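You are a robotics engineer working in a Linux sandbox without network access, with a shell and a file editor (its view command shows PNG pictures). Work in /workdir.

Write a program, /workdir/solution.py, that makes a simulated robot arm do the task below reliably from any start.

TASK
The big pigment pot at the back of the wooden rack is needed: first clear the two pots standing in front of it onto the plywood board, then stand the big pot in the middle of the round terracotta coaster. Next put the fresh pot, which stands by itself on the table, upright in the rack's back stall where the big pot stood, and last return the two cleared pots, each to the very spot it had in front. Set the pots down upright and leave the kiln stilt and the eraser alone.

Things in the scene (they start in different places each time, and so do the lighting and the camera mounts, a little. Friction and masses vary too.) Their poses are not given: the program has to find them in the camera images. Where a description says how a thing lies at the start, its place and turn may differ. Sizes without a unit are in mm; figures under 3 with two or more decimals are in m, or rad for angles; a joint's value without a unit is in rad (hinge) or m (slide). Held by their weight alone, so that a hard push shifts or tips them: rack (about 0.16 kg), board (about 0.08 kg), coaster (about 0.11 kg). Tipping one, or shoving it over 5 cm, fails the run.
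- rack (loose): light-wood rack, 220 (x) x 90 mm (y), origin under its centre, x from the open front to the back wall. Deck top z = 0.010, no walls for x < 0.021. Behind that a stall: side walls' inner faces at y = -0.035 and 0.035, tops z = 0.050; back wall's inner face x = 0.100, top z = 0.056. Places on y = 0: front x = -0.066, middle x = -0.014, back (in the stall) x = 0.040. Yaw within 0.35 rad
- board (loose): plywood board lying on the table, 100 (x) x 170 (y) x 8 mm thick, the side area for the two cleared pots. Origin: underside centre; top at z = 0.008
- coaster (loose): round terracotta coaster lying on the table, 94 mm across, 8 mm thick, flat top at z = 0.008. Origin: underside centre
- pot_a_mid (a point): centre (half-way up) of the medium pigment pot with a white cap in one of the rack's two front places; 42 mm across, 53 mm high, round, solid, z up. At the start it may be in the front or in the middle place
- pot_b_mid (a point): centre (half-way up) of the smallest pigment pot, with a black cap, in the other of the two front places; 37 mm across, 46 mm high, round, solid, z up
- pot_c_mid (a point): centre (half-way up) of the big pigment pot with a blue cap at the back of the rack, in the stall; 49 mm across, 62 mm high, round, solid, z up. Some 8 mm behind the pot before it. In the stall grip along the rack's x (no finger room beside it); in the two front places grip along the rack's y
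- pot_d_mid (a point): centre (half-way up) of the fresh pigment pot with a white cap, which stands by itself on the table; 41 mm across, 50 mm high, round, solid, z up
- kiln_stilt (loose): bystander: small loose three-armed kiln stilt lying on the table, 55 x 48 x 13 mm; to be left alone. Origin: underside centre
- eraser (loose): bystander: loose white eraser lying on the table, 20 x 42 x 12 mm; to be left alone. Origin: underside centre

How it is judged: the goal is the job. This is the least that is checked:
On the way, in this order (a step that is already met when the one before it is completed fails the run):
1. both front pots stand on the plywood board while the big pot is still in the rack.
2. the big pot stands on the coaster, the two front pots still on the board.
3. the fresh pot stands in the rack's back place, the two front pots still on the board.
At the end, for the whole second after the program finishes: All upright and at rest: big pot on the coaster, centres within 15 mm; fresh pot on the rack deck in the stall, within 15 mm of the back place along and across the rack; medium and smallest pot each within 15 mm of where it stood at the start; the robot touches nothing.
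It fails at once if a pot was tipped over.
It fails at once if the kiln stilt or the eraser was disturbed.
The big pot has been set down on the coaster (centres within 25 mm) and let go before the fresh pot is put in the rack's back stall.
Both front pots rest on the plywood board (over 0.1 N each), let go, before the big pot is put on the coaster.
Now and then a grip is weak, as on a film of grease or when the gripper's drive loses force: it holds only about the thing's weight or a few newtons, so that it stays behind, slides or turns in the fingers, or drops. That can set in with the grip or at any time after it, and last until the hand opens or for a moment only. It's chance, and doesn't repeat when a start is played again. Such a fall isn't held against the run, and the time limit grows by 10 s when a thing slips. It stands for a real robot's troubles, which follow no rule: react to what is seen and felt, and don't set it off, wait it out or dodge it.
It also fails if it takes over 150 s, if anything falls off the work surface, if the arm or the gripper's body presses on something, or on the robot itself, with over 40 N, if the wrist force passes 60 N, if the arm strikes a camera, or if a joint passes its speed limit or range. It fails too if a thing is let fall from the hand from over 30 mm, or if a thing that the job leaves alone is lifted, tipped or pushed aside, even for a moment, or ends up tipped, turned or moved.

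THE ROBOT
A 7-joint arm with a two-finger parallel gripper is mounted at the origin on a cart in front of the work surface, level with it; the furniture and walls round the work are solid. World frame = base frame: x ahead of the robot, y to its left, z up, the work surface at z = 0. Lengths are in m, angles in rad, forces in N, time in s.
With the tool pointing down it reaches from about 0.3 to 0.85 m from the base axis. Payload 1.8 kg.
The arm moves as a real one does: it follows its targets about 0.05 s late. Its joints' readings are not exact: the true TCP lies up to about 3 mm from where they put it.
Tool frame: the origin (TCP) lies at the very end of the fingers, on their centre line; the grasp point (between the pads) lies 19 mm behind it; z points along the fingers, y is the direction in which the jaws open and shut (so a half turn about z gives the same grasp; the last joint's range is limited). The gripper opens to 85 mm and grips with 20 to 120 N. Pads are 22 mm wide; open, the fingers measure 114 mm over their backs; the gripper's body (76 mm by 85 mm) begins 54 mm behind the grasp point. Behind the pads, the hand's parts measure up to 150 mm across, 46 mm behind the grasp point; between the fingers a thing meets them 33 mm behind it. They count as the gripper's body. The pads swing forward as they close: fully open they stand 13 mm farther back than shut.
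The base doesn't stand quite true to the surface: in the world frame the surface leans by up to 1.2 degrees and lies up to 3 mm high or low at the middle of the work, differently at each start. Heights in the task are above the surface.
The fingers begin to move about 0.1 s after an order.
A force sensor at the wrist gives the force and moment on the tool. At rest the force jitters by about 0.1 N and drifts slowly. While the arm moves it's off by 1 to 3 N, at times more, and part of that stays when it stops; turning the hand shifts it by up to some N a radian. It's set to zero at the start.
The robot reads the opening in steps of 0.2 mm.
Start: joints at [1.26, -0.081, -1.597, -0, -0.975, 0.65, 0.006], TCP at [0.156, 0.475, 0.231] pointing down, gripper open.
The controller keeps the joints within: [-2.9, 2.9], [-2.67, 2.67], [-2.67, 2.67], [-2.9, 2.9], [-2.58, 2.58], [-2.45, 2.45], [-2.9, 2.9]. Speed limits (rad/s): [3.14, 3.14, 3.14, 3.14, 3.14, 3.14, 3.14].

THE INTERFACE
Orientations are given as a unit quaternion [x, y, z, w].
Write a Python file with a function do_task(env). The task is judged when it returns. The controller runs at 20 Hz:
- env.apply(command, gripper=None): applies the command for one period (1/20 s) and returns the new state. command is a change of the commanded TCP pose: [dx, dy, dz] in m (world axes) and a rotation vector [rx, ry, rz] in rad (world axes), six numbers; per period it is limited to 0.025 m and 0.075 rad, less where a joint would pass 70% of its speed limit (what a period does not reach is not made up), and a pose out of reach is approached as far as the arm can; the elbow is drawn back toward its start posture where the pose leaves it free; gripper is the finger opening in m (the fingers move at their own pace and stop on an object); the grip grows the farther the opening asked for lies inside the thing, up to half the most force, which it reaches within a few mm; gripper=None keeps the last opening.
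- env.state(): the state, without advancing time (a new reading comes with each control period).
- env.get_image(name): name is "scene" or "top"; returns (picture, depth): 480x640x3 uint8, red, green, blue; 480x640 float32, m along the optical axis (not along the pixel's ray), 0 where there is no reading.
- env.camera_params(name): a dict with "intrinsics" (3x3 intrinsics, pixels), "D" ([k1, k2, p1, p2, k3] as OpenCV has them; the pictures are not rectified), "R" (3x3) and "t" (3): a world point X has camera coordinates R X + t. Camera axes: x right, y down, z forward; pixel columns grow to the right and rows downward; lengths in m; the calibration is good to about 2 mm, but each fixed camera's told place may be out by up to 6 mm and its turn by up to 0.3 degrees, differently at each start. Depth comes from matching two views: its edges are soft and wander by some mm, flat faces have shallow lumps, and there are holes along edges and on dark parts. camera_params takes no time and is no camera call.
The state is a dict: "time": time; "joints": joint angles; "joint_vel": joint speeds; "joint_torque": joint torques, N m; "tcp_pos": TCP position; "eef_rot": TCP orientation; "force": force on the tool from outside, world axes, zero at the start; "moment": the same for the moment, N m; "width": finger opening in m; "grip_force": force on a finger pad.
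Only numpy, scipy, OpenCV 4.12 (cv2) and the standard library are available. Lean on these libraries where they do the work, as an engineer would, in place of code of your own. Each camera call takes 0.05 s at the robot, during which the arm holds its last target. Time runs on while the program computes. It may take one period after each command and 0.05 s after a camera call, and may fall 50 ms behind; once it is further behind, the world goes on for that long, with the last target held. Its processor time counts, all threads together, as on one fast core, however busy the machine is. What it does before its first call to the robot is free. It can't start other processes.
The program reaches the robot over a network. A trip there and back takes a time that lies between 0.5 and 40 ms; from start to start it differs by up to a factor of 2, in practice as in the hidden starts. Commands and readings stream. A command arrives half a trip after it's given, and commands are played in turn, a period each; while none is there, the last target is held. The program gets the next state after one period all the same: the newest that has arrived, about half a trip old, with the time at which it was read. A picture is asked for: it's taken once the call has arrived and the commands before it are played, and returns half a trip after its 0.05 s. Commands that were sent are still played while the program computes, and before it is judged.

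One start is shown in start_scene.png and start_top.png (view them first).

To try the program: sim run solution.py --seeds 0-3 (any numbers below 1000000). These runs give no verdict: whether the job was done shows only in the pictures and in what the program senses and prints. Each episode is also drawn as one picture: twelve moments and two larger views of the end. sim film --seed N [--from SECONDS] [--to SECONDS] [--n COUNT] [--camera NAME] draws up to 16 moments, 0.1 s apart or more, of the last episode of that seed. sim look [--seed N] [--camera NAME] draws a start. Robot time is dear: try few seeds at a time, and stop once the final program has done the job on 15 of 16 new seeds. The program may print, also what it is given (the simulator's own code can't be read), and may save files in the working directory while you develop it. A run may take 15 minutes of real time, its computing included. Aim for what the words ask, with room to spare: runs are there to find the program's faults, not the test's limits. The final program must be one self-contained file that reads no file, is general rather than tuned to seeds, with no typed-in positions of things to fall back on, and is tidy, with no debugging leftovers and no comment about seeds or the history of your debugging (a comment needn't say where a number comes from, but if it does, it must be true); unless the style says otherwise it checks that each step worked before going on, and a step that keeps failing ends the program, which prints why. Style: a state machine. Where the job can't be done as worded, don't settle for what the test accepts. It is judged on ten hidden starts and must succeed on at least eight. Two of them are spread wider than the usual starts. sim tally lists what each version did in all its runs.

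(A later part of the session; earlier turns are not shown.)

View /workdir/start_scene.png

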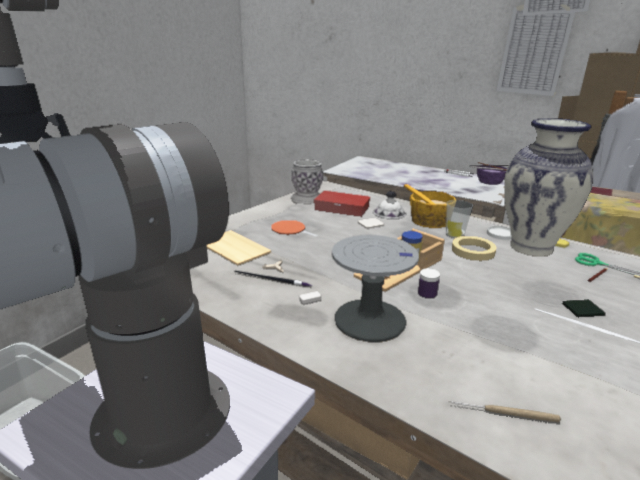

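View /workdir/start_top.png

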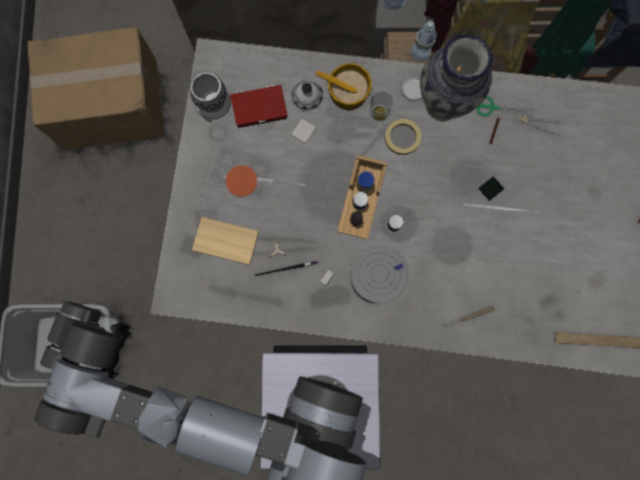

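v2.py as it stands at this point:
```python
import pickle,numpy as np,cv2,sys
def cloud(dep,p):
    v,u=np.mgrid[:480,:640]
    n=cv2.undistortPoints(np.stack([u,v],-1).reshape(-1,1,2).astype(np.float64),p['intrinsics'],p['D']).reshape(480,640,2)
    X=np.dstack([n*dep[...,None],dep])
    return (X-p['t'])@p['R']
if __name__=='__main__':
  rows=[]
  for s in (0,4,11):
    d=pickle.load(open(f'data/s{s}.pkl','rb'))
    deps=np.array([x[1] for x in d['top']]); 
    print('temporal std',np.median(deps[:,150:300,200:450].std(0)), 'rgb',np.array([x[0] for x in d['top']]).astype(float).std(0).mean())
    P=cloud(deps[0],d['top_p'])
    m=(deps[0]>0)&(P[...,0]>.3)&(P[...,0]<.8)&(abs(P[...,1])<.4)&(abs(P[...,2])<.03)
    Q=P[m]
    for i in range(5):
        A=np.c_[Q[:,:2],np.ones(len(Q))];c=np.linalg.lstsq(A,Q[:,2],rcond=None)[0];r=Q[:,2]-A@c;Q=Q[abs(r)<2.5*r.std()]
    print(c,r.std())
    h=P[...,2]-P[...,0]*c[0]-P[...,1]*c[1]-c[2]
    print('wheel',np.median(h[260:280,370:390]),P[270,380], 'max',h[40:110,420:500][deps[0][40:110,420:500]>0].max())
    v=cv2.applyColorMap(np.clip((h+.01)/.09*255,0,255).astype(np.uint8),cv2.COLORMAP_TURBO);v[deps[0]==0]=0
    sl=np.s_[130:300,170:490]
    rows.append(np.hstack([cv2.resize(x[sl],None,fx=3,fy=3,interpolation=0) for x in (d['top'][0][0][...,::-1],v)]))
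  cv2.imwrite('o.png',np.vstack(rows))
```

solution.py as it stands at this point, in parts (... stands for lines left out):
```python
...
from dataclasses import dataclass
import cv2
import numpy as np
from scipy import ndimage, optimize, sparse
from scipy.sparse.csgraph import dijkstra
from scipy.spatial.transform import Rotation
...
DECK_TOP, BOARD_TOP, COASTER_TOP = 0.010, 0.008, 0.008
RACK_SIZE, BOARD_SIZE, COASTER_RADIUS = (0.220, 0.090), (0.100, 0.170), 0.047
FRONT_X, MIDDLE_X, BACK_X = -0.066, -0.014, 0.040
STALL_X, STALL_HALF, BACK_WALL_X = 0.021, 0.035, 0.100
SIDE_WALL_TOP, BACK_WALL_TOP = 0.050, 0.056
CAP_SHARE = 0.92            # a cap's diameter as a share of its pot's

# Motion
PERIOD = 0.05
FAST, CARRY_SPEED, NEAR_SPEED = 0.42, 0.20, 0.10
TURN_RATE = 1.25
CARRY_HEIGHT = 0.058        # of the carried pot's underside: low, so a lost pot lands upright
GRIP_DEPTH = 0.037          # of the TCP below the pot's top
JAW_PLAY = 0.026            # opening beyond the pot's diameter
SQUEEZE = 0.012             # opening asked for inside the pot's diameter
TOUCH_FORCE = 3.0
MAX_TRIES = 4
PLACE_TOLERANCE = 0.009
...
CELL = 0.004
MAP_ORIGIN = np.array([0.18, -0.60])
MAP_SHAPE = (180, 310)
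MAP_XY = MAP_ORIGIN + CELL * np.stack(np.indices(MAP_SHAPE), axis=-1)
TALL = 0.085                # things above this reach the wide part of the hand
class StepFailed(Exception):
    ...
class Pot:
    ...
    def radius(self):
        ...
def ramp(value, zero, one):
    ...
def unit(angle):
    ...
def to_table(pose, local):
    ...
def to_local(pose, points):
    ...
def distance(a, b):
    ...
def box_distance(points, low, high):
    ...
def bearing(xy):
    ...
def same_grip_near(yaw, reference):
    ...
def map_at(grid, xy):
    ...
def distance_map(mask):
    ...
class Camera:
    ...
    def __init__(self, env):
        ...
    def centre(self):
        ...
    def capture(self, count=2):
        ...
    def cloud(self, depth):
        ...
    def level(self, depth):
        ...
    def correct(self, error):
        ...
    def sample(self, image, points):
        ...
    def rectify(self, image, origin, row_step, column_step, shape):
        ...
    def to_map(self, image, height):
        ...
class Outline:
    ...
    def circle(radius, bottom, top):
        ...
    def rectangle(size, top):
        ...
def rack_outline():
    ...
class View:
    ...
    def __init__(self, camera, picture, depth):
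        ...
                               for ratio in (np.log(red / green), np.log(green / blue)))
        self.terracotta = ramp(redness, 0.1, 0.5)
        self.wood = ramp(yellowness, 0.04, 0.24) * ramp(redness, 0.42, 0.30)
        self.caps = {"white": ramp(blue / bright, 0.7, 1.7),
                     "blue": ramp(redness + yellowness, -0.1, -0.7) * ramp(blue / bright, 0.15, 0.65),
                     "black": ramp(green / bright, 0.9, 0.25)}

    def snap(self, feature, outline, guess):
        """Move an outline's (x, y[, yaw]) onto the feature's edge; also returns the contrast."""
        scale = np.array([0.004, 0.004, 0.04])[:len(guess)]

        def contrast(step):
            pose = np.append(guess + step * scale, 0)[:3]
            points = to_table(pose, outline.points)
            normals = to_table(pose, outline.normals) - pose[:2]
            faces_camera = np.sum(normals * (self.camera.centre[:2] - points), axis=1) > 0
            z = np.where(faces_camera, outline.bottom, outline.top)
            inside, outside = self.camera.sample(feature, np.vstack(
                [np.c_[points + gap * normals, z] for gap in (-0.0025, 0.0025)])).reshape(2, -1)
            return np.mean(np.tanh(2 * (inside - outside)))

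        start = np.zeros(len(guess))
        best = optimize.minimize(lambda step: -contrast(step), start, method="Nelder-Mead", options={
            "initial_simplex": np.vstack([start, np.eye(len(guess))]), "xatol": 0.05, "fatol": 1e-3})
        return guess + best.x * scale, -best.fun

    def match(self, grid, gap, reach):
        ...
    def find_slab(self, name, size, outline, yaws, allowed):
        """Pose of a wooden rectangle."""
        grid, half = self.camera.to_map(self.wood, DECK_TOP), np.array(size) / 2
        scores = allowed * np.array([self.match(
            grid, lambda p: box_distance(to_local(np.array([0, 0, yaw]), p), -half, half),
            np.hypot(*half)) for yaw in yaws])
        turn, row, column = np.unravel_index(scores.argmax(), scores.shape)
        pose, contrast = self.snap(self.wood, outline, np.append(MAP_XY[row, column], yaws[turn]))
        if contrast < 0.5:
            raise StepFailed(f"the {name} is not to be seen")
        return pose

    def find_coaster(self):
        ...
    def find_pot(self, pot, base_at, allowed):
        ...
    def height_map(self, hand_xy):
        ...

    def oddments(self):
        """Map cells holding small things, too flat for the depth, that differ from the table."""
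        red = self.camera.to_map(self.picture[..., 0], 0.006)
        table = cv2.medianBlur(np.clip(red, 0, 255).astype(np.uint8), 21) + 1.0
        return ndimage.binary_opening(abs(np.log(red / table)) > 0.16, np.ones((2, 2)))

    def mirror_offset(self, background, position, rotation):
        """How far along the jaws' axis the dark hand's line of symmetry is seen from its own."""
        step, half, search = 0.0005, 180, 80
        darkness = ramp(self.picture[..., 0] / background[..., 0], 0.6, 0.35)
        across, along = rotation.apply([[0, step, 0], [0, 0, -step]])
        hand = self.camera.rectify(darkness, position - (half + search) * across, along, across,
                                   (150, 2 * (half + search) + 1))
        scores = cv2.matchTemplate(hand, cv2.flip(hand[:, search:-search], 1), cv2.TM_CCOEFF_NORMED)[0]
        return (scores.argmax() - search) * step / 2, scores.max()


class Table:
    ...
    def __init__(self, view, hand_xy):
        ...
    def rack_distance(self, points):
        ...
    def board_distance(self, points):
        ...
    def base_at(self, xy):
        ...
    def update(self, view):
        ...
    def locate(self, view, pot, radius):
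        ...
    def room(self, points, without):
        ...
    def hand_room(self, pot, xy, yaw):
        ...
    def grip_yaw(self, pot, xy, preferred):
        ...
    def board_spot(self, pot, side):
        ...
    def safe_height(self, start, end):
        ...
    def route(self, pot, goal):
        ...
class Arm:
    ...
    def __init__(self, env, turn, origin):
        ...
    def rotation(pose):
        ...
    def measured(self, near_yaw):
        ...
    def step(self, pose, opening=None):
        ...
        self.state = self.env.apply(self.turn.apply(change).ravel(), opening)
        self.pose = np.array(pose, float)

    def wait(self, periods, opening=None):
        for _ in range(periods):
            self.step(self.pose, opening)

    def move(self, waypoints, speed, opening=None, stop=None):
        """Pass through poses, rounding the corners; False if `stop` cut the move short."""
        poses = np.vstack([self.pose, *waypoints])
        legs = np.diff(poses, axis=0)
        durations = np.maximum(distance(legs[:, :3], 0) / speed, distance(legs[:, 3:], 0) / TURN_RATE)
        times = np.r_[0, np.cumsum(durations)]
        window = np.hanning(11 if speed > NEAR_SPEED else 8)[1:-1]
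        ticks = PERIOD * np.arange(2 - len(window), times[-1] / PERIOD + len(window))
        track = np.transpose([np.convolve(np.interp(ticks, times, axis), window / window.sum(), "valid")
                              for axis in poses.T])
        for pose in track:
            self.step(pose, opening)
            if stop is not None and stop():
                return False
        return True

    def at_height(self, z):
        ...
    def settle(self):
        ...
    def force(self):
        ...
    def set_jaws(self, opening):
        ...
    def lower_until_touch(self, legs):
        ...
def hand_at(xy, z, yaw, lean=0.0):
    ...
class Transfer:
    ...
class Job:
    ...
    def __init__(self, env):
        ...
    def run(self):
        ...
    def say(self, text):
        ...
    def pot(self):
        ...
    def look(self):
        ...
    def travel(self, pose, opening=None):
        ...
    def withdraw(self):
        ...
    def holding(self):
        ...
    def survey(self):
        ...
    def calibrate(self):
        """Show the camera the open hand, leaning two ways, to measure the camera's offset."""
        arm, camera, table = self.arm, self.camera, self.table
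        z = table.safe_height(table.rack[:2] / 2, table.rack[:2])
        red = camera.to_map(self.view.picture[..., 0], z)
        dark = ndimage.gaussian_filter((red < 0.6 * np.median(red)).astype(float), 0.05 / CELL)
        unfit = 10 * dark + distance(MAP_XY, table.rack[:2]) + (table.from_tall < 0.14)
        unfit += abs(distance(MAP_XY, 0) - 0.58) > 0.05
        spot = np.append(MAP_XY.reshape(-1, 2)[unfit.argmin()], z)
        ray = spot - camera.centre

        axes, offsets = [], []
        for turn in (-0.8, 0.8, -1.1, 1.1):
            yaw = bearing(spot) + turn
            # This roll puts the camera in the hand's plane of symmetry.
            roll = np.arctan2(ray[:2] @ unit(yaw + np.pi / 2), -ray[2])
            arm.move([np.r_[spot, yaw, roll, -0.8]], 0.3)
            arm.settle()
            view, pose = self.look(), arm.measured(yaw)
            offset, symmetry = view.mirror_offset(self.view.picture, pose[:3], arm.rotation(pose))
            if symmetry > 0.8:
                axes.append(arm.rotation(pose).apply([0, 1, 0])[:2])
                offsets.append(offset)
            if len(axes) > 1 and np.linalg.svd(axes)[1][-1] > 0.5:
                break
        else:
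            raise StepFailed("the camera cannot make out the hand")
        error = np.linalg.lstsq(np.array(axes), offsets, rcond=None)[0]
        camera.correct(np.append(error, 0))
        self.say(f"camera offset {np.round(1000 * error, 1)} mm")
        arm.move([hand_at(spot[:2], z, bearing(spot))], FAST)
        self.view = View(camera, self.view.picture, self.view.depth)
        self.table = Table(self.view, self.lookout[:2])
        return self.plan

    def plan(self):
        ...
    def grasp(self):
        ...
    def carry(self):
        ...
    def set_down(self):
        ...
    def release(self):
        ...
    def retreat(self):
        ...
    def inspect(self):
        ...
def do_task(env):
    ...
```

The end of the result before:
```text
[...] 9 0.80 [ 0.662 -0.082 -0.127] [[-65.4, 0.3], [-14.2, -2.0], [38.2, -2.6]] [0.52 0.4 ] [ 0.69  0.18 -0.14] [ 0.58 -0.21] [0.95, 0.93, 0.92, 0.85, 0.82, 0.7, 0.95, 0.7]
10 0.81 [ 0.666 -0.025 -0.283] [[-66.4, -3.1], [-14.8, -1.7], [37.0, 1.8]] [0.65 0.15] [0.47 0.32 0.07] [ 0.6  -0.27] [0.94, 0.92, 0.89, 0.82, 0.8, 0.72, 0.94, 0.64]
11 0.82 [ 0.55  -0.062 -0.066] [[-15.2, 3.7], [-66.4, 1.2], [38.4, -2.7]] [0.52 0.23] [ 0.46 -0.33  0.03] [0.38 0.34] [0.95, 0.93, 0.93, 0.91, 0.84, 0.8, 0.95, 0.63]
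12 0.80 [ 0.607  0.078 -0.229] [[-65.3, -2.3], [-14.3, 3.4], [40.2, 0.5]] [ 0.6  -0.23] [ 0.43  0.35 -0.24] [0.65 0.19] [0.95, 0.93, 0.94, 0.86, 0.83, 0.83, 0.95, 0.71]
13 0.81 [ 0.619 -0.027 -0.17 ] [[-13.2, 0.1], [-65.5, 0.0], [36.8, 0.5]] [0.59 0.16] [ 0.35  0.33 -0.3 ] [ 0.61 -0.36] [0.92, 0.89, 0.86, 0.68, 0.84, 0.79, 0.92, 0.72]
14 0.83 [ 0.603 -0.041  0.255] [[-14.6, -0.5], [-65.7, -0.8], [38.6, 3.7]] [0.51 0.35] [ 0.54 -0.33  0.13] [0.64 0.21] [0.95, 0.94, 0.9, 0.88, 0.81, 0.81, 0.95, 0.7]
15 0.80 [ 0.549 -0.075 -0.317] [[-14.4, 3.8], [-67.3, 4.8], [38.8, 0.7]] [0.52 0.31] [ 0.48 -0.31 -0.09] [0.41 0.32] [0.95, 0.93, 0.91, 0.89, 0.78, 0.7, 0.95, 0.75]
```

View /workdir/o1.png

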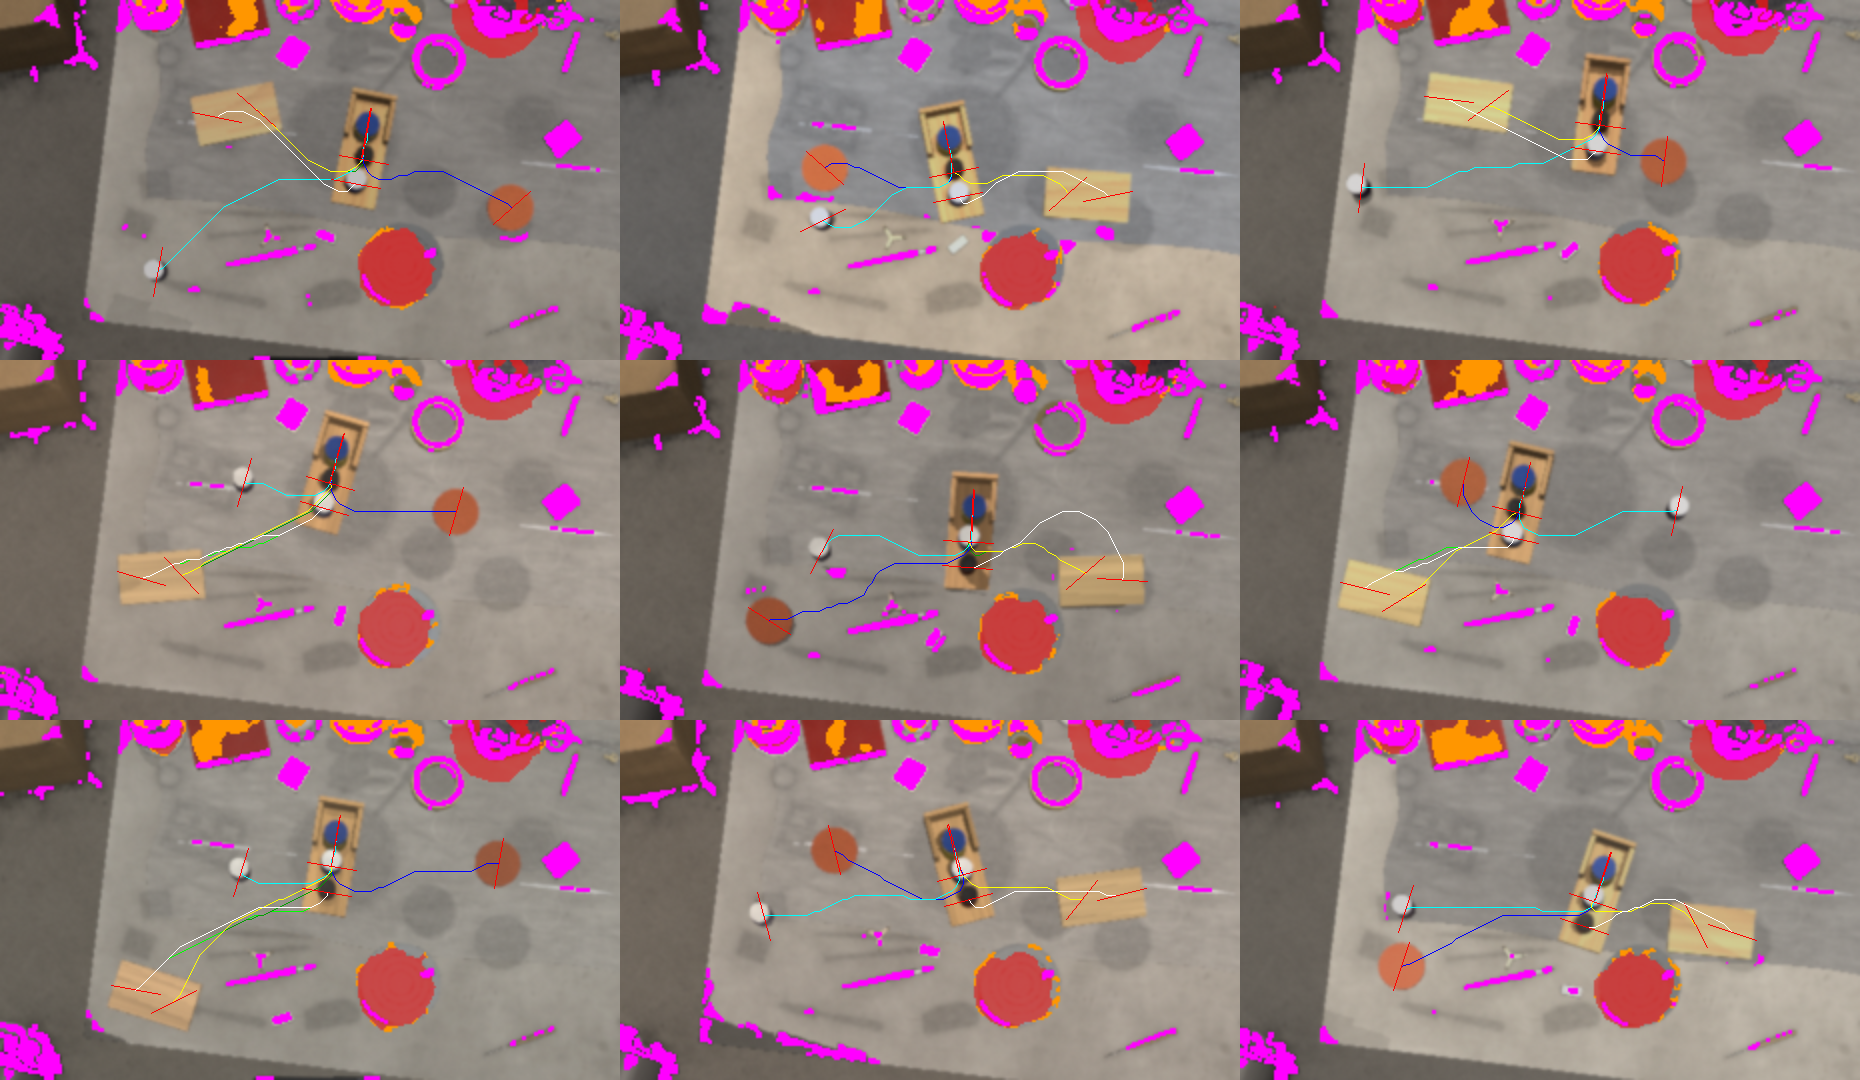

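```bash
cd /workdir; python3 - <<'E'
s=open('solution.py').read()
a=s.index('        red = self.camera.to_map(self.picture[..., 0], 0.006)'); b=s.index('    def mirror_offset')
s=s[:a]+'''        green = self.camera.to_map(self.picture[..., 1], 0.006)
        ratio = green / (cv2.medianBlur(np.clip(green, 0, 255).astype(np.uint8), 21) + 1.0)
        return ndimage.binary_opening((ratio > 1.11) | (ratio < 0.75), np.ones((2, 2)))

'''+s[b:]
open('solution.py','w').write(s)
E
mkdir -p logs; cat > wrap.txt <<'E'

_do_task = do_task
def do_task(env):
    import pickle, hashlib
    class W:
        log=[]; imgs=[]; marks=[]
        def apply(s,c,g=None):
            r=env.apply(c,g); s.log.append((np.array(c),g,r)); return r
        def state(s): return env.state()
        def camera_params(s,n): return env.camera_params(n)
        def get_image(s,n):
            r=env.get_image(n); s.imgs.append((len(s.log),r)); return r
    w=W()
    def run(self):
        state=self.survey
        while state is not None:
            w.marks.append((len(w.log),state.__name__)); state=state()
    Job.run=run
    try: _do_task(w)
    finally:
        h=hashlib.md5(w.imgs[0][1][0].tobytes()).hexdigest()[:6]
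        pickle.dump((w.log,w.imgs,w.marks,env.camera_params('top')),open(f'logs/{h}.pkl','wb')); print('LOG',h)
E
cat > dev.sh <<'E'
cat solution.py wrap.txt $2 > dev.py; sim run dev.py --seeds $1 | tee dev.log
python3 - <<'P'
import re,os
for s,h in re.findall(r'seed (\d+): .*?LOG (\w+)',open('dev.log').read(),re.S): os.rename(f'logs/{h}.pkl',f'logs/s{s}.pkl')
P
E
bash dev.sh 0-1
```

```text
seed 0: ran (99.14 s, 1.25 s of it while the program computed)
  peaks (forces smoothed over 0.04 s; joint_speed as a share of its limit): {'wrist_N': 8.2, 'joint_speed': 0.7}
  printed:
       9.9 s  camera offset [-0.1  2.8] mm
      26.2 s  the smallest pot stands on the board, 0.9 mm off
      39.7 s  the medium pot stands on the board, 0.9 mm off
      52.9 s  the big pot stands on the coaster, 5.3 mm off
      67.7 s  the fresh pot stands in the stall, 2.6 mm off
      82.1 s  the medium pot stands back in the middle place, 4.4 mm off
      97.6 s  the smallest pot stands back in the front place, 4.2 mm off
    Done.
    LOG 2e76a5
seed 1: ran (12.45 s, 0.45 s of it while the program computed)
  peaks (forces smoothed over 0.04 s; joint_speed as a share of its limit): {'wrist_N': 1.82, 'joint_speed': 0.7}
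  printed:
       9.6 s  camera offset [-7.1 10.3] mm
    Stopped: the rack is not to be seen.
    LOG 87dff2
seed 0 drawn, picture: /workdir/pics/film_19_0.png
seed 1 drawn, picture: /workdir/pics/film_19_1.png
2 run
```

View /workdir/pics/film_19_0.png

```bash
cd /workdir; cat > pl.py <<'E'
import pickle,sys,numpy as np,cv2
log,imgs,marks,cp=pickle.load(open(f'logs/s{sys.argv[1]}.pkl','rb'))
t=np.array([l[2]['time'] for l in log]); a,b=(float(sys.argv[2]),float(sys.argv[3])) if len(sys.argv)>2 else (0,t[-1])
g=lambda k:np.array([l[2][k] for l in log])
rows=[('z',g('tcp_pos')[:,2:]*1e3),('width',g('width')[:,None]*1e3),('grip',g('grip_force')[:,None]),('force',g('force')),('q',g('joints')),('qd',g('joint_vel'))]
m=(t>=a)&(t<=b);W=1900;H=190;im=np.full((H*len(rows),W,3),255,np.uint8)
C=[(0,0,255),(0,160,0),(255,0,0),(0,160,200),(200,0,200),(160,160,0),(0,0,0)]
X=lambda t:(t-a)/(b-a)*(W-1)
for i,(n,v) in enumerate(rows):
    v=v[m];lo,hi=v.min(),v.max()+1e-6
    for k in range(v.shape[1]): cv2.polylines(im,[np.c_[X(t[m]),H*i+H-5-(v[:,k]-lo)/(hi-lo)*(H-10)].astype(np.int32)],False,C[k],1)
    cv2.putText(im,f'{n} {lo:.1f}..{hi:.1f}',(3,H*i+30),0,.5,(0,0,0));cv2.line(im,(0,H*i),(W,H*i),(99,99,99))
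for k,n in marks:
    if k<len(t): x=int(X(t[k]));cv2.line(im,(x,0),(x,H*len(rows)),(210,210,210));cv2.putText(im,n[:3],(x,12),0,.35,(0,0,0))
cv2.imwrite('o.png',im)
E
python3 pl.py 0; python3 - <<'E'
import pickle,numpy as np
log,imgs,marks,cp=pickle.load(open('logs/s0.pkl','rb'))
print([(n,round(log[min(k,len(log)-1)][2]['time'],1)) for k,n in marks])
for k,n in marks:
    if n=='release':
        print([(round(l[2]['tcp_pos'][2]*1e3,1),round(l[2]['force'][2],1)) for l in log[k-7:k+6]].__repr__().replace('np.float64',''))
    if n=='carry': print('grip',np.round(log[k][2]['tcp_pos'],4),log[k][2]['width'],log[k][2]['grip_force'])
E
```

View /workdir/o.png

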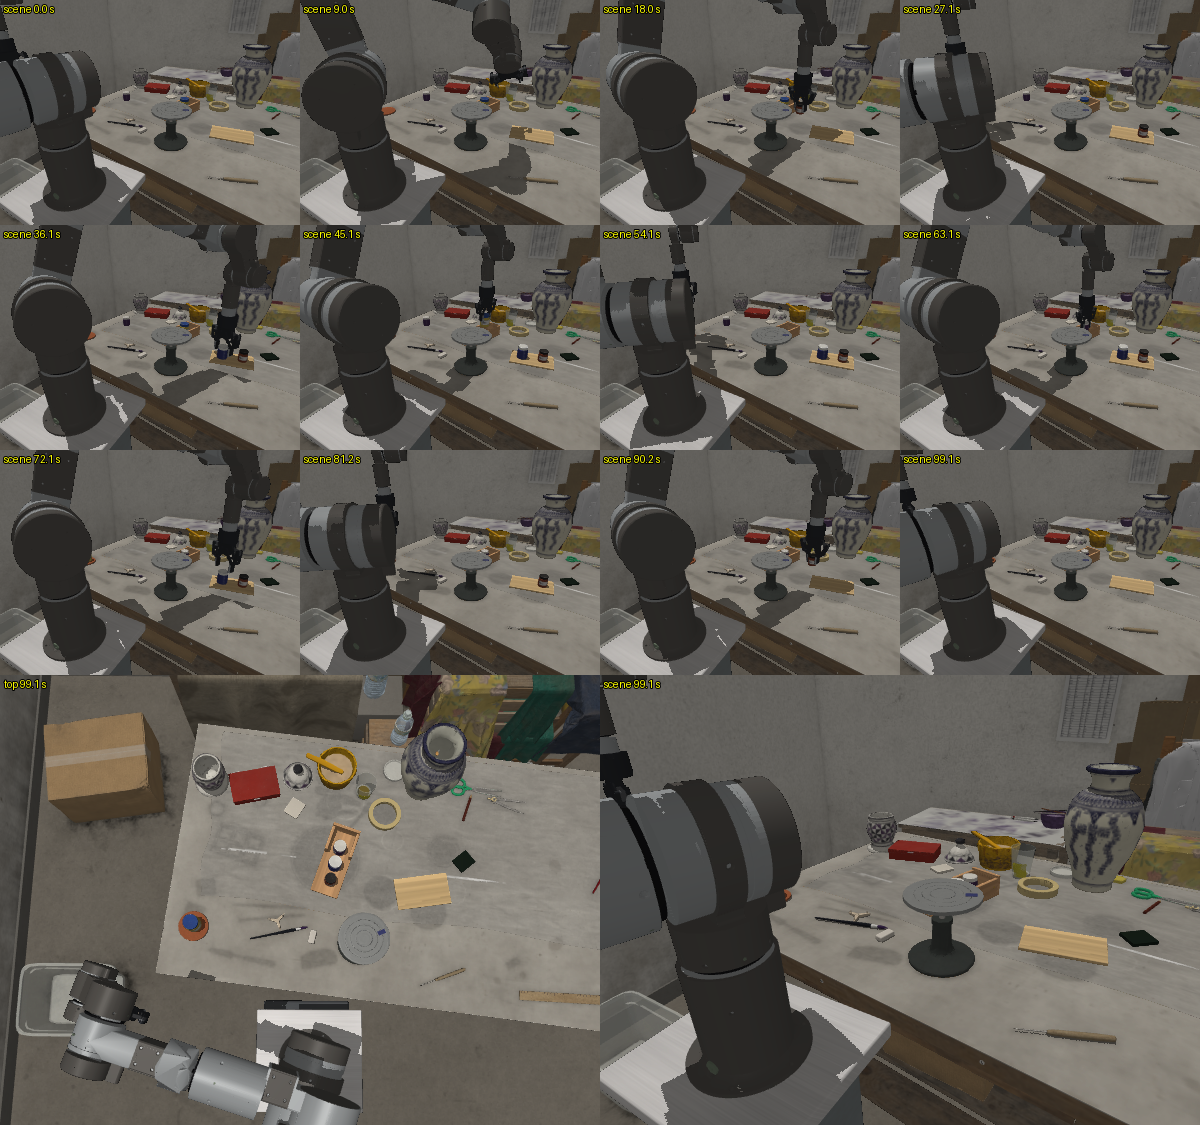

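```text
[('survey', 0.7), ('calibrate', 0.7), ('plan', 11.8), ('grasp', 11.8), ('carry', 16.1), ('set_down', 19.2), ('release', 22.0), ('retreat', 22.4), ('inspect', 26.4), ('grasp', 26.4), ('carry', 30.8), ('set_down', 33.5), ('release', 35.7), ('retreat', 36.1), ('inspect', 40.0), ('grasp', 40.0), ('carry', 44.4), ('set_down', 48.4), ('release', 50.5), ('retreat', 50.9), ('inspect', 53.2), ('grasp', 53.2), ('carry', 58.3), ('set_down', 62.0), ('release', 64.2), ('retreat', 64.6), ('inspect', 68.0), ('grasp', 68.0), ('carry', 73.2), ('set_down', 76.0), ('release', 78.7), ('retreat', 79.0), ('inspect', 82.4), ('grasp', 82.4), ('carry', 88.4), ('set_down', 91.5), ('release', 94.2), ('retreat', 94.6), ('inspect', 97.6)]
grip [ 0.5501 -0.0638  0.0204] 0.034128 60.68859142731526
[((17.9), (-1.0)), ((17.1), (-1.1)), ((16.5), (-0.9)), ((15.9), (-0.9)), ((15.3), (-0.9)), ((14.9), (4.1)), ((14.9), (4.5)), ((14.9), (2.9)), ((14.9), (3.5)), ((14.7), (0.4)), ((14.2), (-0.1)), ((14.3), (-0.1)), ((14.7), (0.2))]
grip [ 0.6012 -0.0781  0.0289] 0.039578999999999996 60.78961709048599
[((27.3), (-0.7)), ((26.5), (-1.1)), ((25.6), (-1.3)), ((24.9), (-1.2)), ((24.3), (-1.0)), ((24.3), (4.0)), ((24.3), (5.7)), ((24.3), (5.3)), ((24.3), (5.4)), ((23.9), (0.3)), ((23.3), (-0.3)), ((23.5), (0.4)), ((23.8), (0.6))]
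grip [ 0.6518 -0.0948  0.0376] 0.045741 63.07988737622509
[((43.9), (-0.7)), ((43.2), (-0.6)), ((42.5), (-0.8)), ((41.8), (-0.9)), ((41.2), (-0.7)), ((40.8), (3.1)), ((40.7), (5.3)), ((40.7), (4.7)), ((40.8), (4.8)), ((40.5), (0.5)), ((40.0), (-0.1)), ((40.2), (0.4)), ((40.4), (0.4))]
grip [0.643  0.2638 0.0186] 0.038394 60.76410178095102
[((26.9), (-0.7)), ((26.1), (-0.8)), ((25.3), (-0.6)), ((24.7), (-0.4)), ((24.6), (0.7)), ((24.5), (4.8)), ((24.5), (7.3)), ((24.5), (7.1)), ((24.5), (7.5)), ((24.1), (0.6)), ((23.1), (0.2)), ((23.1), (0.6)), ((23.6), (0.8))]
grip [ 0.5151 -0.3189  0.0223] 0.039578999999999996 60.94246833818033
[((29.1), (-1.0)), ((28.4), (-0.9)), ((27.8), (-0.8)), ((27.2), (-0.7)), ((26.9), (0.8)), ((26.9), (4.4)), ((26.9), (7.7)), ((26.9), (7.5)), ((26.9), (7.6)), ((26.4), (0.5)), ((25.5), (-0.3)), ((25.7), (0.2)), ((26.1), (0.6))]
grip [ 0.5266 -0.3978  0.0146] 0.034128 60.47412411110599
[((23.3), (-0.7)), ((22.6), (-0.7)), ((21.9), (-0.6)), ((21.4), (-0.6)), ((20.7), (-0.5)), ((20.1), (3.8)), ((20.1), (4.8)), ((20.1), (4.5)), ((20.1), (4.3)), ((19.9), (0.8)), ((19.5), (0.4)), ((19.7), (0.5)), ((20.0), (0.5))]
```

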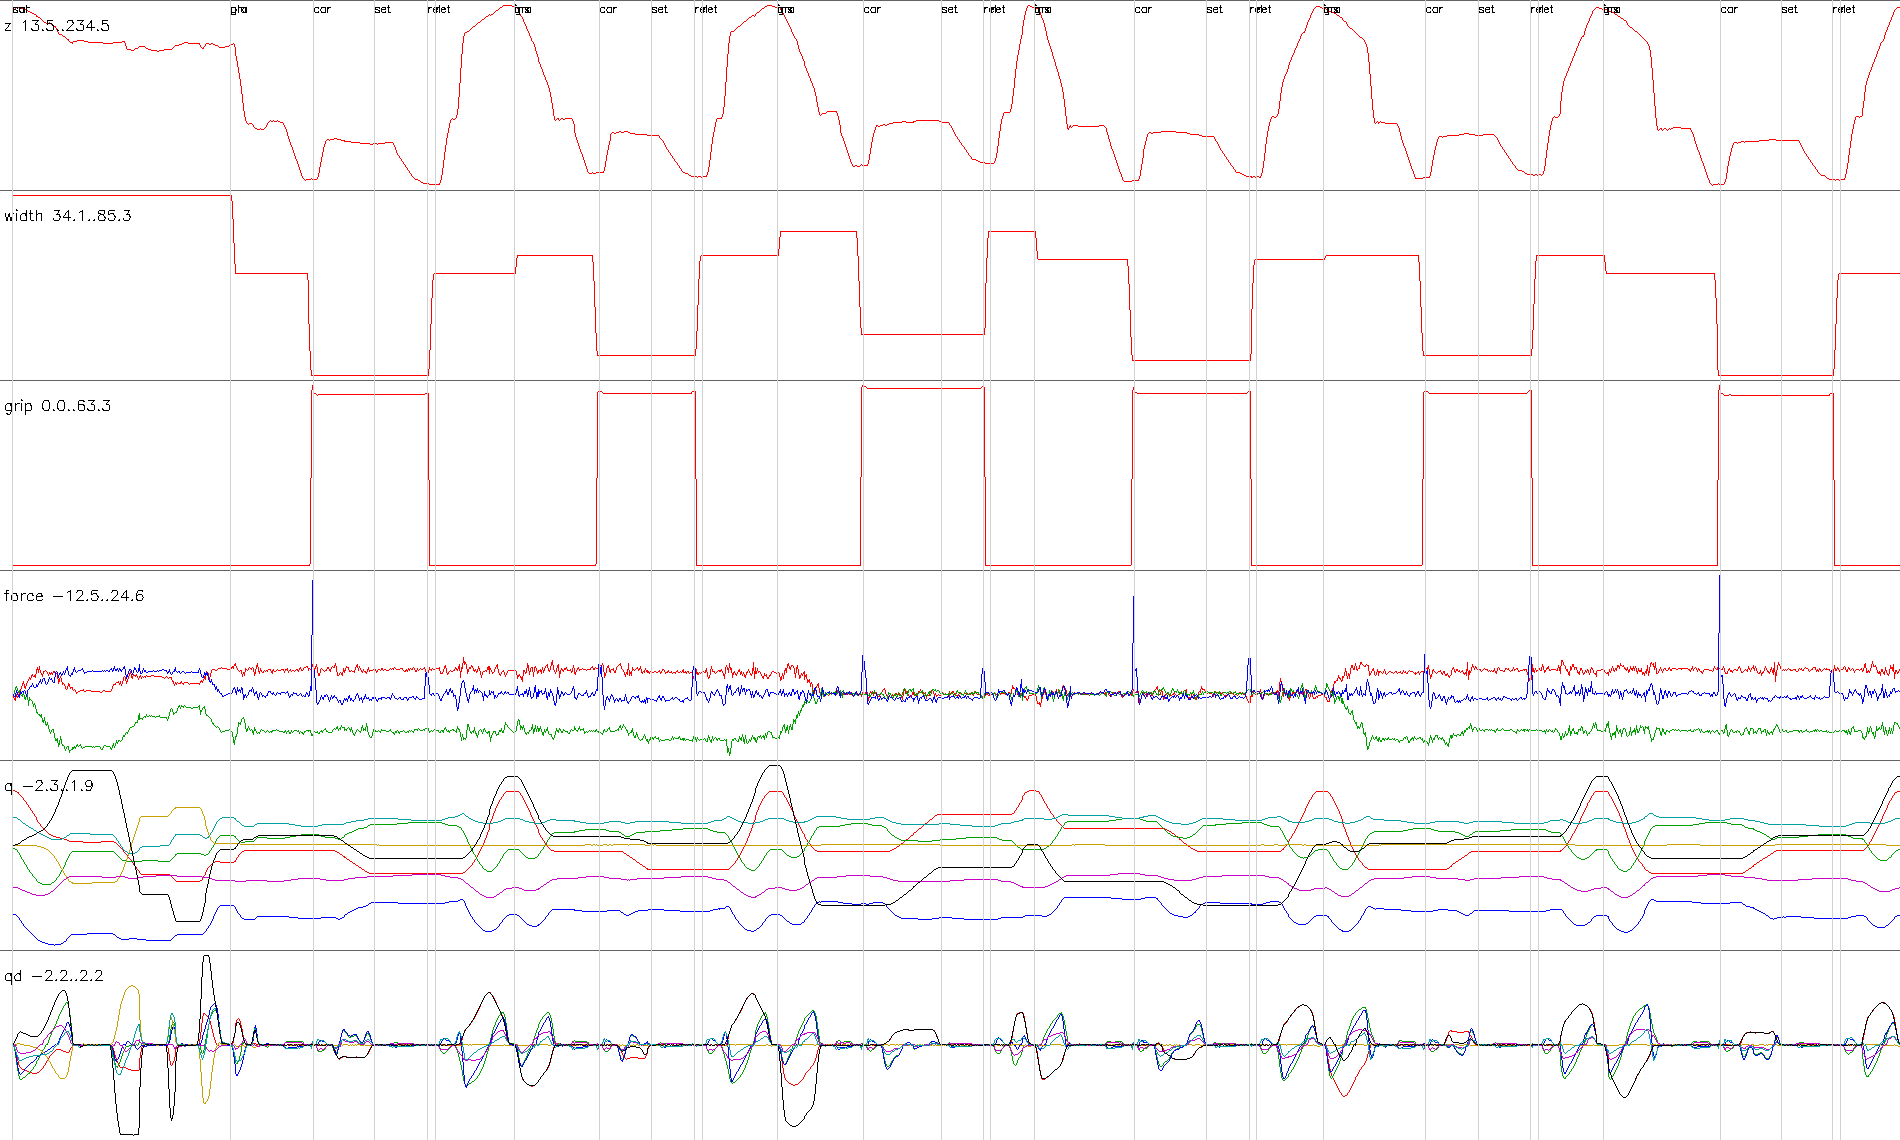

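```bash
cd /workdir; cat > dbg.py <<'E'
import pickle,numpy as np,cv2
import solution as S
log,imgs,marks,cp=pickle.load(open('logs/s1.pkl','rb'))
class Env:
    i=0
    def camera_params(s,n): return cp
    def get_image(s,n): s.i+=1; return imgs[s.i-1][1]
    def state(s): return log[0][2]
osn=S.View.snap
def sn(self,*a):
    r=osn(self,*a); print(a[2],r); return r
S.View.snap=sn
j=S.Job(Env());j.survey();j.camera.correct(np.array([-.0071,.0103,0]));print()
try: S.Table(S.View(j.camera,j.view.picture,j.view.depth),j.lookout[:2])
except Exception as e: print(e)
l0=pickle.load(open('logs/s0.pkl','rb'))[1]
cv2.imwrite('o.png',np.vstack([np.hstack([cv2.resize(x[i][1][0][80:340,170:490,::-1],None,fx=2,fy=2) for i in (0,3,5)]) for x in (l0,imgs)]))
E
python3 dbg.py
```

View /workdir/o.png

```text
[0.576 0.076] (array([0.57580786, 0.07437744]), np.float64(0.9486165642738342))
[0.544 0.06  0.35 ] (array([0.54060691, 0.06014547, 0.32590874]), np.float64(0.9423298835754395))
[ 0.48       -0.396       0.02920367] (array([ 0.48101419, -0.39883235,  0.05858199]), np.float64(0.9286051392555237))
[0.58  0.268] (array([0.57940436, 0.26892801]), np.float64(0.8406262993812561))
[0.528 0.056] (array([0.52868999, 0.05466928]), np.float64(0.8404715061187744))
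[0.472 0.04 ] (array([0.47603896, 0.04142999]), np.float64(0.8266231417655945))
[0.576 0.076] (array([0.57580786, 0.07437744]), np.float64(0.9486165642738342))
[0.348 0.316] (array([0.34673489, 0.31646278]), np.float64(0.7401825785636902))

[0.584 0.064] (array([0.58296674, 0.06405295]), np.float64(0.9486991167068481))
[0.556 0.052 0.35 ] (array([0.54787879, 0.04986895, 0.32474703]), np.float64(0.9422565698623657))
[ 0.488      -0.408       0.02920367] (array([ 0.48815737, -0.4090554 ,  0.05915792]), np.float64(0.9283097386360168))
[0.584 0.26 ] (array([0.58665674, 0.25851001]), np.float64(0.8404417634010315))
[0.536 0.044] (array([0.53582556, 0.04434979]), np.float64(0.8413388729095459))
[0.48  0.032] (array([0.48322894, 0.03119579]), np.float64(0.8262837529182434))
[0.584 0.064] (array([0.58296674, 0.06405295]), np.float64(0.9486991167068481))
[0.356 0.304] (array([0.35380284, 0.30617038]), np.float64(0.7412592172622681))
```

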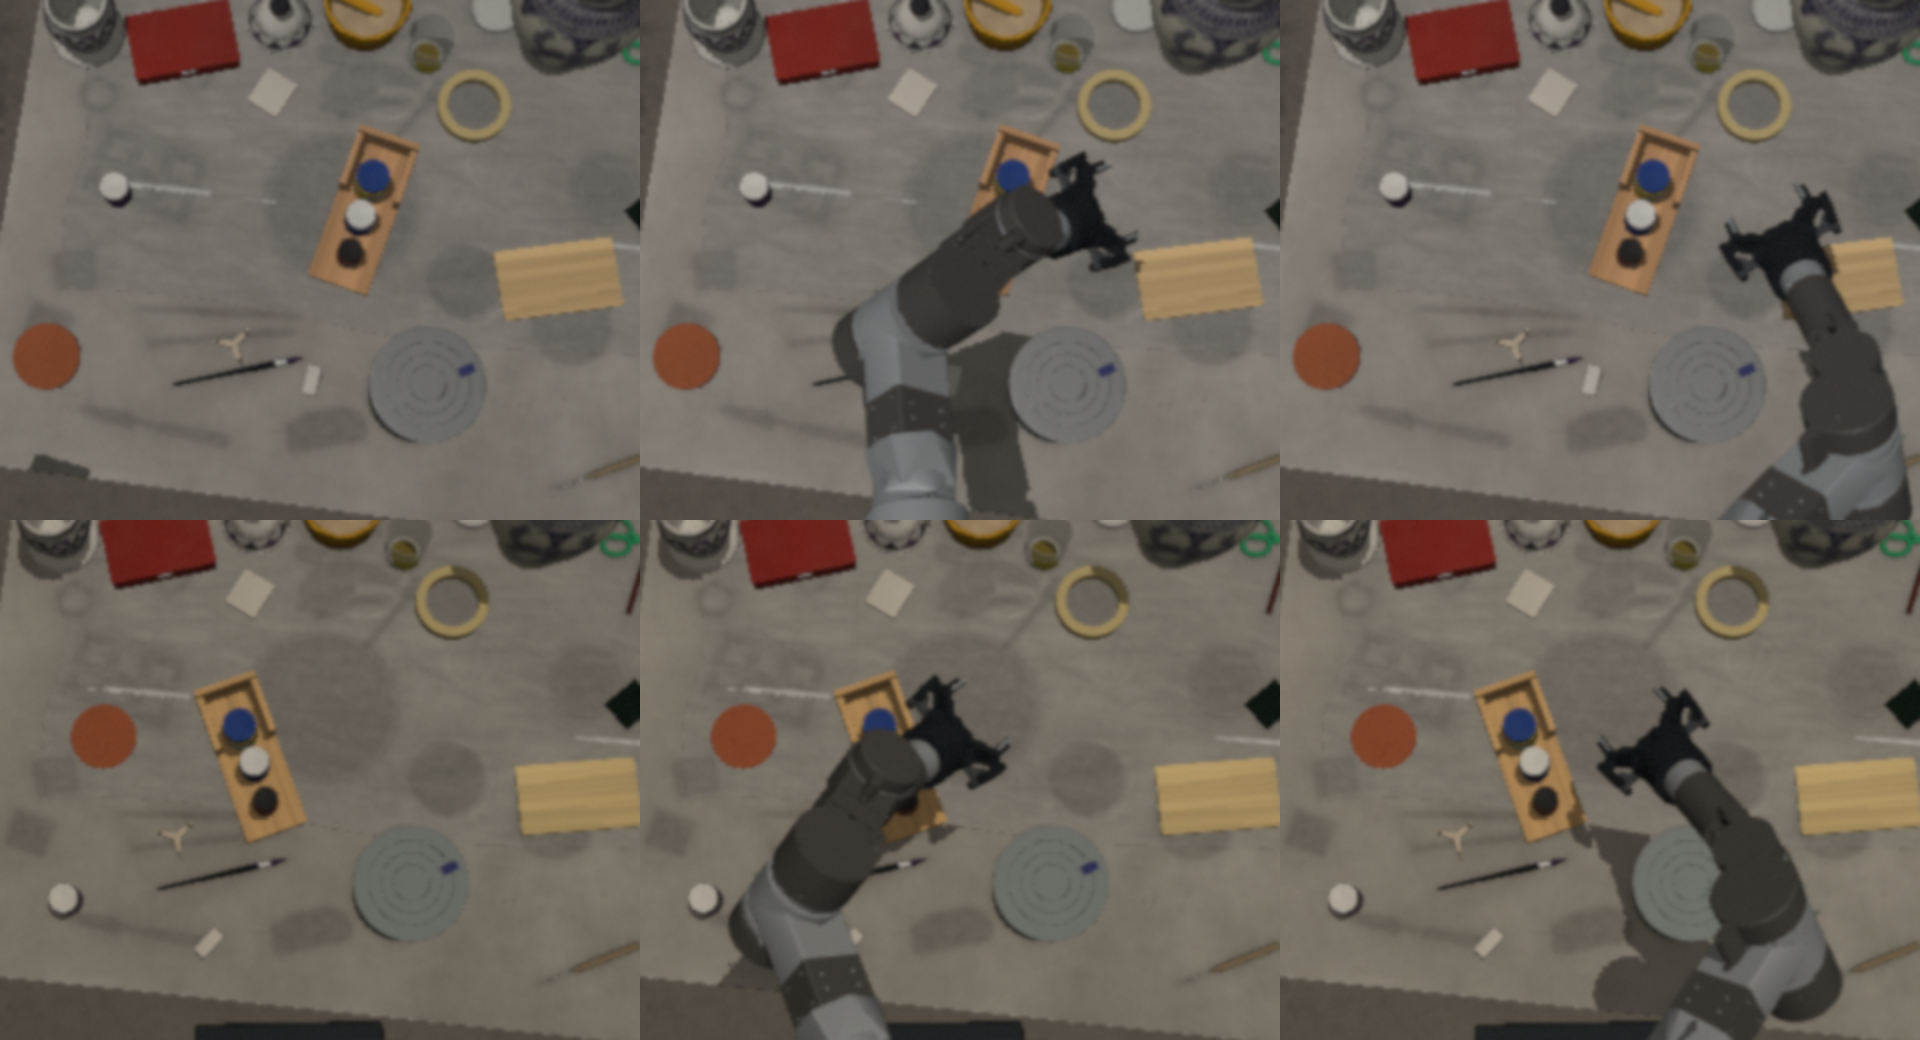

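```bash
cd /workdir; python3 - <<'E'
s=open('solution.py').read()
s=s.replace("def snap(self, feature, outline, guess):","def snap(self, feature, outline, guess, capture=0.0025):")
s=s.replace('''"""Move an outline's (x, y[, yaw]) onto the feature's edge; also returns the contrast."""''','''"""Move an outline's (x, y[, yaw]) onto the feature's edge; also returns the contrast.

        The feature is compared `capture` inside and outside the outline.
        """''')
s=s.replace("for gap in (-0.0025, 0.0025)","for gap in (-capture, capture)")
s=s.replace('''        pose, contrast = self.snap(self.wood, outline, np.append(MAP_XY[row, column], yaws[turn]))
''','''        pose = np.append(MAP_XY[row, column], yaws[turn])
        for capture in (0.012, 0.006, 0.0025):
            pose, contrast = self.snap(self.wood, outline, pose, capture)
''')
s=s.replace("return np.mean(np.tanh(2 * (inside - outside)))","return np.mean(np.tanh(2 * (inside - outside)))")
s=s.replace("def move(self, waypoints, speed, opening=None, stop=None):","def move(self, waypoints, speed, opening=None, stop=None, turn_rate=TURN_RATE):").replace("distance(legs[:, 3:], 0) / TURN_RATE","distance(legs[:, 3:], 0) / turn_rate")
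s=s.replace("TURN_RATE = 1.25","TURN_RATE, LEANING_TURN_RATE = 1.25, 0.8")
s=s.replace("arm.move([np.r_[spot, yaw, roll, -0.8]], 0.3)","arm.move([np.r_[spot, yaw, roll, -0.8]], 0.3, turn_rate=LEANING_TURN_RATE)")
s=s.replace("arm.move([hand_at(spot[:2], z, bearing(spot))], FAST)","arm.move([hand_at(spot[:2], z, bearing(spot))], FAST, turn_rate=LEANING_TURN_RATE)\n        arm.settle()")
open('solution.py','w').write(s)
E
cat > extra.txt <<'E'
_ins=Job.inspect
def inspect(self):
    pot=self.pot; r=_ins(self); e=(pot.xy-self.goal)*1e3
    print('      err',np.round(e,1),'jaw',round(e@unit(self.goal_yaw+np.pi/2),1),'yaw',round(self.goal_yaw,2),'at',np.round(self.goal,2)); return r
Job.inspect=inspect
E
python3 off.py | grep -v '^   ' | cut -c1-130;  bash dev.sh 1-4 extra.txt
```

```text
0 0.93 [ 0.613 -0.081 -0.342] [[-15.1, 1.6], [-66.4, -2.3], [38.6, 3.1]] [0.64 0.27] [ 0.52 -0.36  0.13] [0.41 0.36] [0.95, 0.96, 
1 0.87 [0.541 0.06  0.326] [[-13.2, -1.4], [-67.1, 2.9], [38.0, 2.2]] [0.35 0.32] [ 0.48 -0.4   0.06] [0.58 0.27] [0.95, 0.96, 0.9
2 0.83 [ 0.579 -0.071  0.016] [[-15.1, 2.8], [-67.3, -3.7], [38.9, 0.9]] [0.44 0.23] [0.6  0.32 0.12] [ 0.53 -0.33] [0.95, 0.96, 0
3 0.84 [ 0.61  -0.058  0.262] [[-67.2, 1.9], [-13.8, -1.8], [40.8, 2.0]] [ 0.56 -0.41] [ 0.41  0.33 -0.01] [0.6 0.1] [0.95, 0.96, 
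4 0.85 [ 0.557 -0.083 -0.301] [[-65.5, -2.4], [-14.2, 1.2], [38.1, 0.1]] [ 0.49 -0.19] [ 0.35  0.34 -0.2 ] [0.6  0.29] [0.95, 0.96
5 0.83 [ 0.655 -0.043 -0.154] [[-14.6, 3.4], [-66.7, 2.6], [39.7, -1.2]] [0.63 0.24] [ 0.58 -0.31 -0.27] [0.42 0.39] [0.95, 0.96, 
6 0.84 [ 0.652 -0.079 -0.304] [[-14.0, 0.6], [-67.9, -0.0], [40.3, 2.1]] [ 0.61 -0.3 ] [ 0.7   0.15 -0.29] [0.54 0.32] [0.94, 0.96
7 0.84 [ 0.594 -0.088 -0.187] [[-65.2, 3.7], [-14.3, -3.4], [38.6, 2.4]] [0.36 0.32] [0.67 0.17 0.2 ] [ 0.48 -0.38] [0.95, 0.96, 0
8 0.82 [ 0.569 -0.026  0.196] [[-65.8, 1.2], [-15.4, -0.5], [37.9, 0.3]] [0.46 0.23] [ 0.51 -0.3  -0.08] [0.56 0.23] [0.94, 0.96, 
9 0.82 [ 0.662 -0.082 -0.127] [[-65.5, 0.2], [-14.3, -2.0], [38.1, -2.7]] [0.52 0.4 ] [ 0.69  0.18 -0.14] [ 0.58 -0.21] [0.95, 0.9
10 0.83 [ 0.666 -0.025 -0.283] [[-66.3, -3.1], [-14.8, -1.6], [37.0, 1.8]] [0.65 0.15] [0.46 0.32 0.07] [ 0.6  -0.27] [0.94, 0.96,
11 0.83 [ 0.55  -0.062 -0.068] [[-15.1, 3.7], [-66.3, 1.2], [38.5, -2.6]] [0.52 0.23] [ 0.46 -0.33  0.03] [0.38 0.34] [0.95, 0.96,
12 0.82 [ 0.607  0.078 -0.229] [[-65.2, -2.3], [-14.2, 3.4], [40.3, 0.6]] [ 0.6  -0.23] [ 0.43  0.35 -0.24] [0.65 0.19] [0.95, 0.9
13 0.84 [ 0.619 -0.027 -0.169] [[-13.2, 0.1], [-65.6, 0.1], [36.8, 0.5]] [0.59 0.16] [ 0.35  0.33 -0.3 ] [ 0.61 -0.36] [0.92, 0.96
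14 0.84 [ 0.603 -0.041  0.254] [[-14.7, -0.5], [-65.8, -0.9], [38.5, 3.7]] [0.51 0.35] [ 0.54 -0.33  0.13] [0.64 0.21] [0.95, 0.96
15 0.86 [ 0.549 -0.075 -0.317] [[-14.4, 3.7], [-67.2, 4.7], [38.8, 0.7]] [0.52 0.31] [ 0.48 -0.31 -0.09] [0.41 0.32] [0.95, 0.96, 
seed 1: ran (106.22 s, 1.27 s of it while the program computed)
  peaks (forces smoothed over 0.04 s; joint_speed as a share of its limit): {'wrist_N': 10.28, 'joint_speed': 0.7}
  printed:
       9.2 s  camera offset [-7.1 10.3] mm
      27.2 s  the smallest pot stands on the board, 3.1 mm off
          err [2.8 1.2] jaw 0.2 yaw 0.33 at [ 0.49 -0.45]
      42.2 s  the medium pot stands on the board, 3.2 mm off
          err [3. 1.] jaw -2.0 yaw 0.98 at [ 0.49 -0.37]
      57.1 s  the big pot stands on the coaster, 3.8 mm off
          err [ 0.  -3.8] jaw -1.6 yaw -1.11 at [0.59 0.26]
      72.0 s  the fresh pot stands in the stall, 1.5 mm off
          err [-1.3  0.8] jaw 1.0 yaw 1.9 at [0.59 0.06]
      87.5 s  the medium pot stands back in the middle place, 3.2 mm off
          err [-0.7 -3.1] jaw -2.8 yaw 0.33 at [0.54 0.04]
     104.6 s  the smallest pot stands back in the front place, 3.7 mm off
          err [-2.8 -2.4] jaw -1.4 yaw 0.33 at [0.48 0.03]
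    Done.
    LOG 87dff2
seed 2: ran (98.5 s, 1.26 s of it while the program computed)
  peaks (forces smoothed over 0.04 s; joint_speed as a share of its limit): {'wrist_N': 9.81, 'joint_speed': 0.7}
  printed:
       9.2 s  camera offset [3.5 3.9] mm
      26.5 s  the smallest pot stands on the board, 4.2 mm off
          err [ 2.4 -3.4] jaw -3.5 yaw 0.02 at [0.6  0.36]
      39.6 s  the medium pot stands on the board, 1.8 mm off
          err [ 0.7 -1.7] jaw -0.7 yaw -0.77 at [0.61 0.28]
      53.8 s  the big pot stands on the coaster, 1.6 mm off
          err [-1.4 -0.8] jaw -1.4 yaw -1.56 at [ 0.52 -0.34]
      68.8 s  the fresh pot stands in the stall, 1.2 mm off
          err [-1.2  0. ] jaw 1.2 yaw 1.59 at [ 0.62 -0.07]
      82.8 s  the medium pot stands back in the middle place, 2.3 mm off
          err [-0.4 -2.3] jaw -2.3 yaw 0.02 at [ 0.56 -0.07]
      96.9 s  the smallest pot stands back in the front place, 3.6 mm off
          err [ 1.2 -3.3] jaw -3.4 yaw 0.02 at [ 0.51 -0.08]
    Done.
    LOG e31e62
seed 3: ran (100.02 s, 1.24 s of it while the program computed)
  peaks (forces smoothed over 0.04 s; joint_speed as a share of its limit): {'wrist_N': 9.19, 'joint_speed': 0.7}
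  printed:
       9.6 s  camera offset [-0.3 -3.4] mm
      26.1 s  the medium pot stands on the board, 2.3 mm off
          err [ 0.6 -2.2] jaw -2.3 yaw 0.26 at [0.41 0.37]
      40.2 s  the smallest pot stands on the board, 2.0 mm off
          err [ 0.1 -2. ] jaw -1.3 yaw 0.92 at [0.41 0.29]
      54.5 s  the big pot stands on the coaster, 0.8 mm off
          err [-0.6 -0.5] jaw -0.7 yaw -1.31 at [0.6 0.1]
      70.8 s  the fresh pot stands in the stall, 1.2 mm off
          err [ 0.6 -1. ] jaw 0.3 yaw -1.31 at [ 0.65 -0.04]
      84.8 s  the smallest pot stands back in the middle place, 5.0 mm off
          err [ 5.  -0.7] jaw -2.0 yaw 0.26 at [ 0.6  -0.06]
      98.4 s  the medium pot stands back in the front place, 5.1 mm off
          err [ 5.1 -0.2] jaw -1.5 yaw 0.26 at [ 0.54 -0.07]
    Done.
    LOG 09143f
seed 4: ran (94.37 s, 1.21 s of it while the program computed)
  peaks (forces smoothed over 0.04 s; joint_speed as a share of its limit): {'wrist_N': 10.3, 'joint_speed': 0.7}
  printed:
       7.8 s  camera offset [-10.2   1.8] mm
      23.7 s  the medium pot stands on the board, 3.5 mm off
          err [ 3.2 -1.3] jaw -0.3 yaw -0.3 at [0.37 0.38]
      37.8 s  the smallest pot stands on the board, 5.4 mm off
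          err [ 4.8 -2.7] jaw 3.0 yaw -1.09 at [0.36 0.3 ]
      53.3 s  the big pot stands on the coaster, 4.7 mm off
          err [ 1.7 -4.4] jaw -1.9 yaw 1.53 at [0.61 0.29]
      67.6 s  the fresh pot stands in the stall, 0.8 mm off
          err [ 0.8 -0. ] jaw 0.8 yaw -1.87 at [ 0.6 -0.1]
      80.2 s  the smallest pot stands back in the middle place, 3.9 mm off
          err [-3.7  1.1] jaw -0.1 yaw -0.3 at [ 0.55 -0.08]
      92.8 s  the medium pot stands back in the front place, 3.5 mm off
          err [-3.4  0.9] jaw -0.2 yaw -0.3 at [ 0.5  -0.07]
    Done.
    LOG d58d61
seed 1 drawn, picture: /workdir/pics/film_23_1.png
seed 2 drawn, picture: /workdir/pics/film_23_2.png
seed 3 drawn, picture: /workdir/pics/film_23_3.png
seed 4 drawn, picture: /workdir/pics/film_23_4.png
4 run
```

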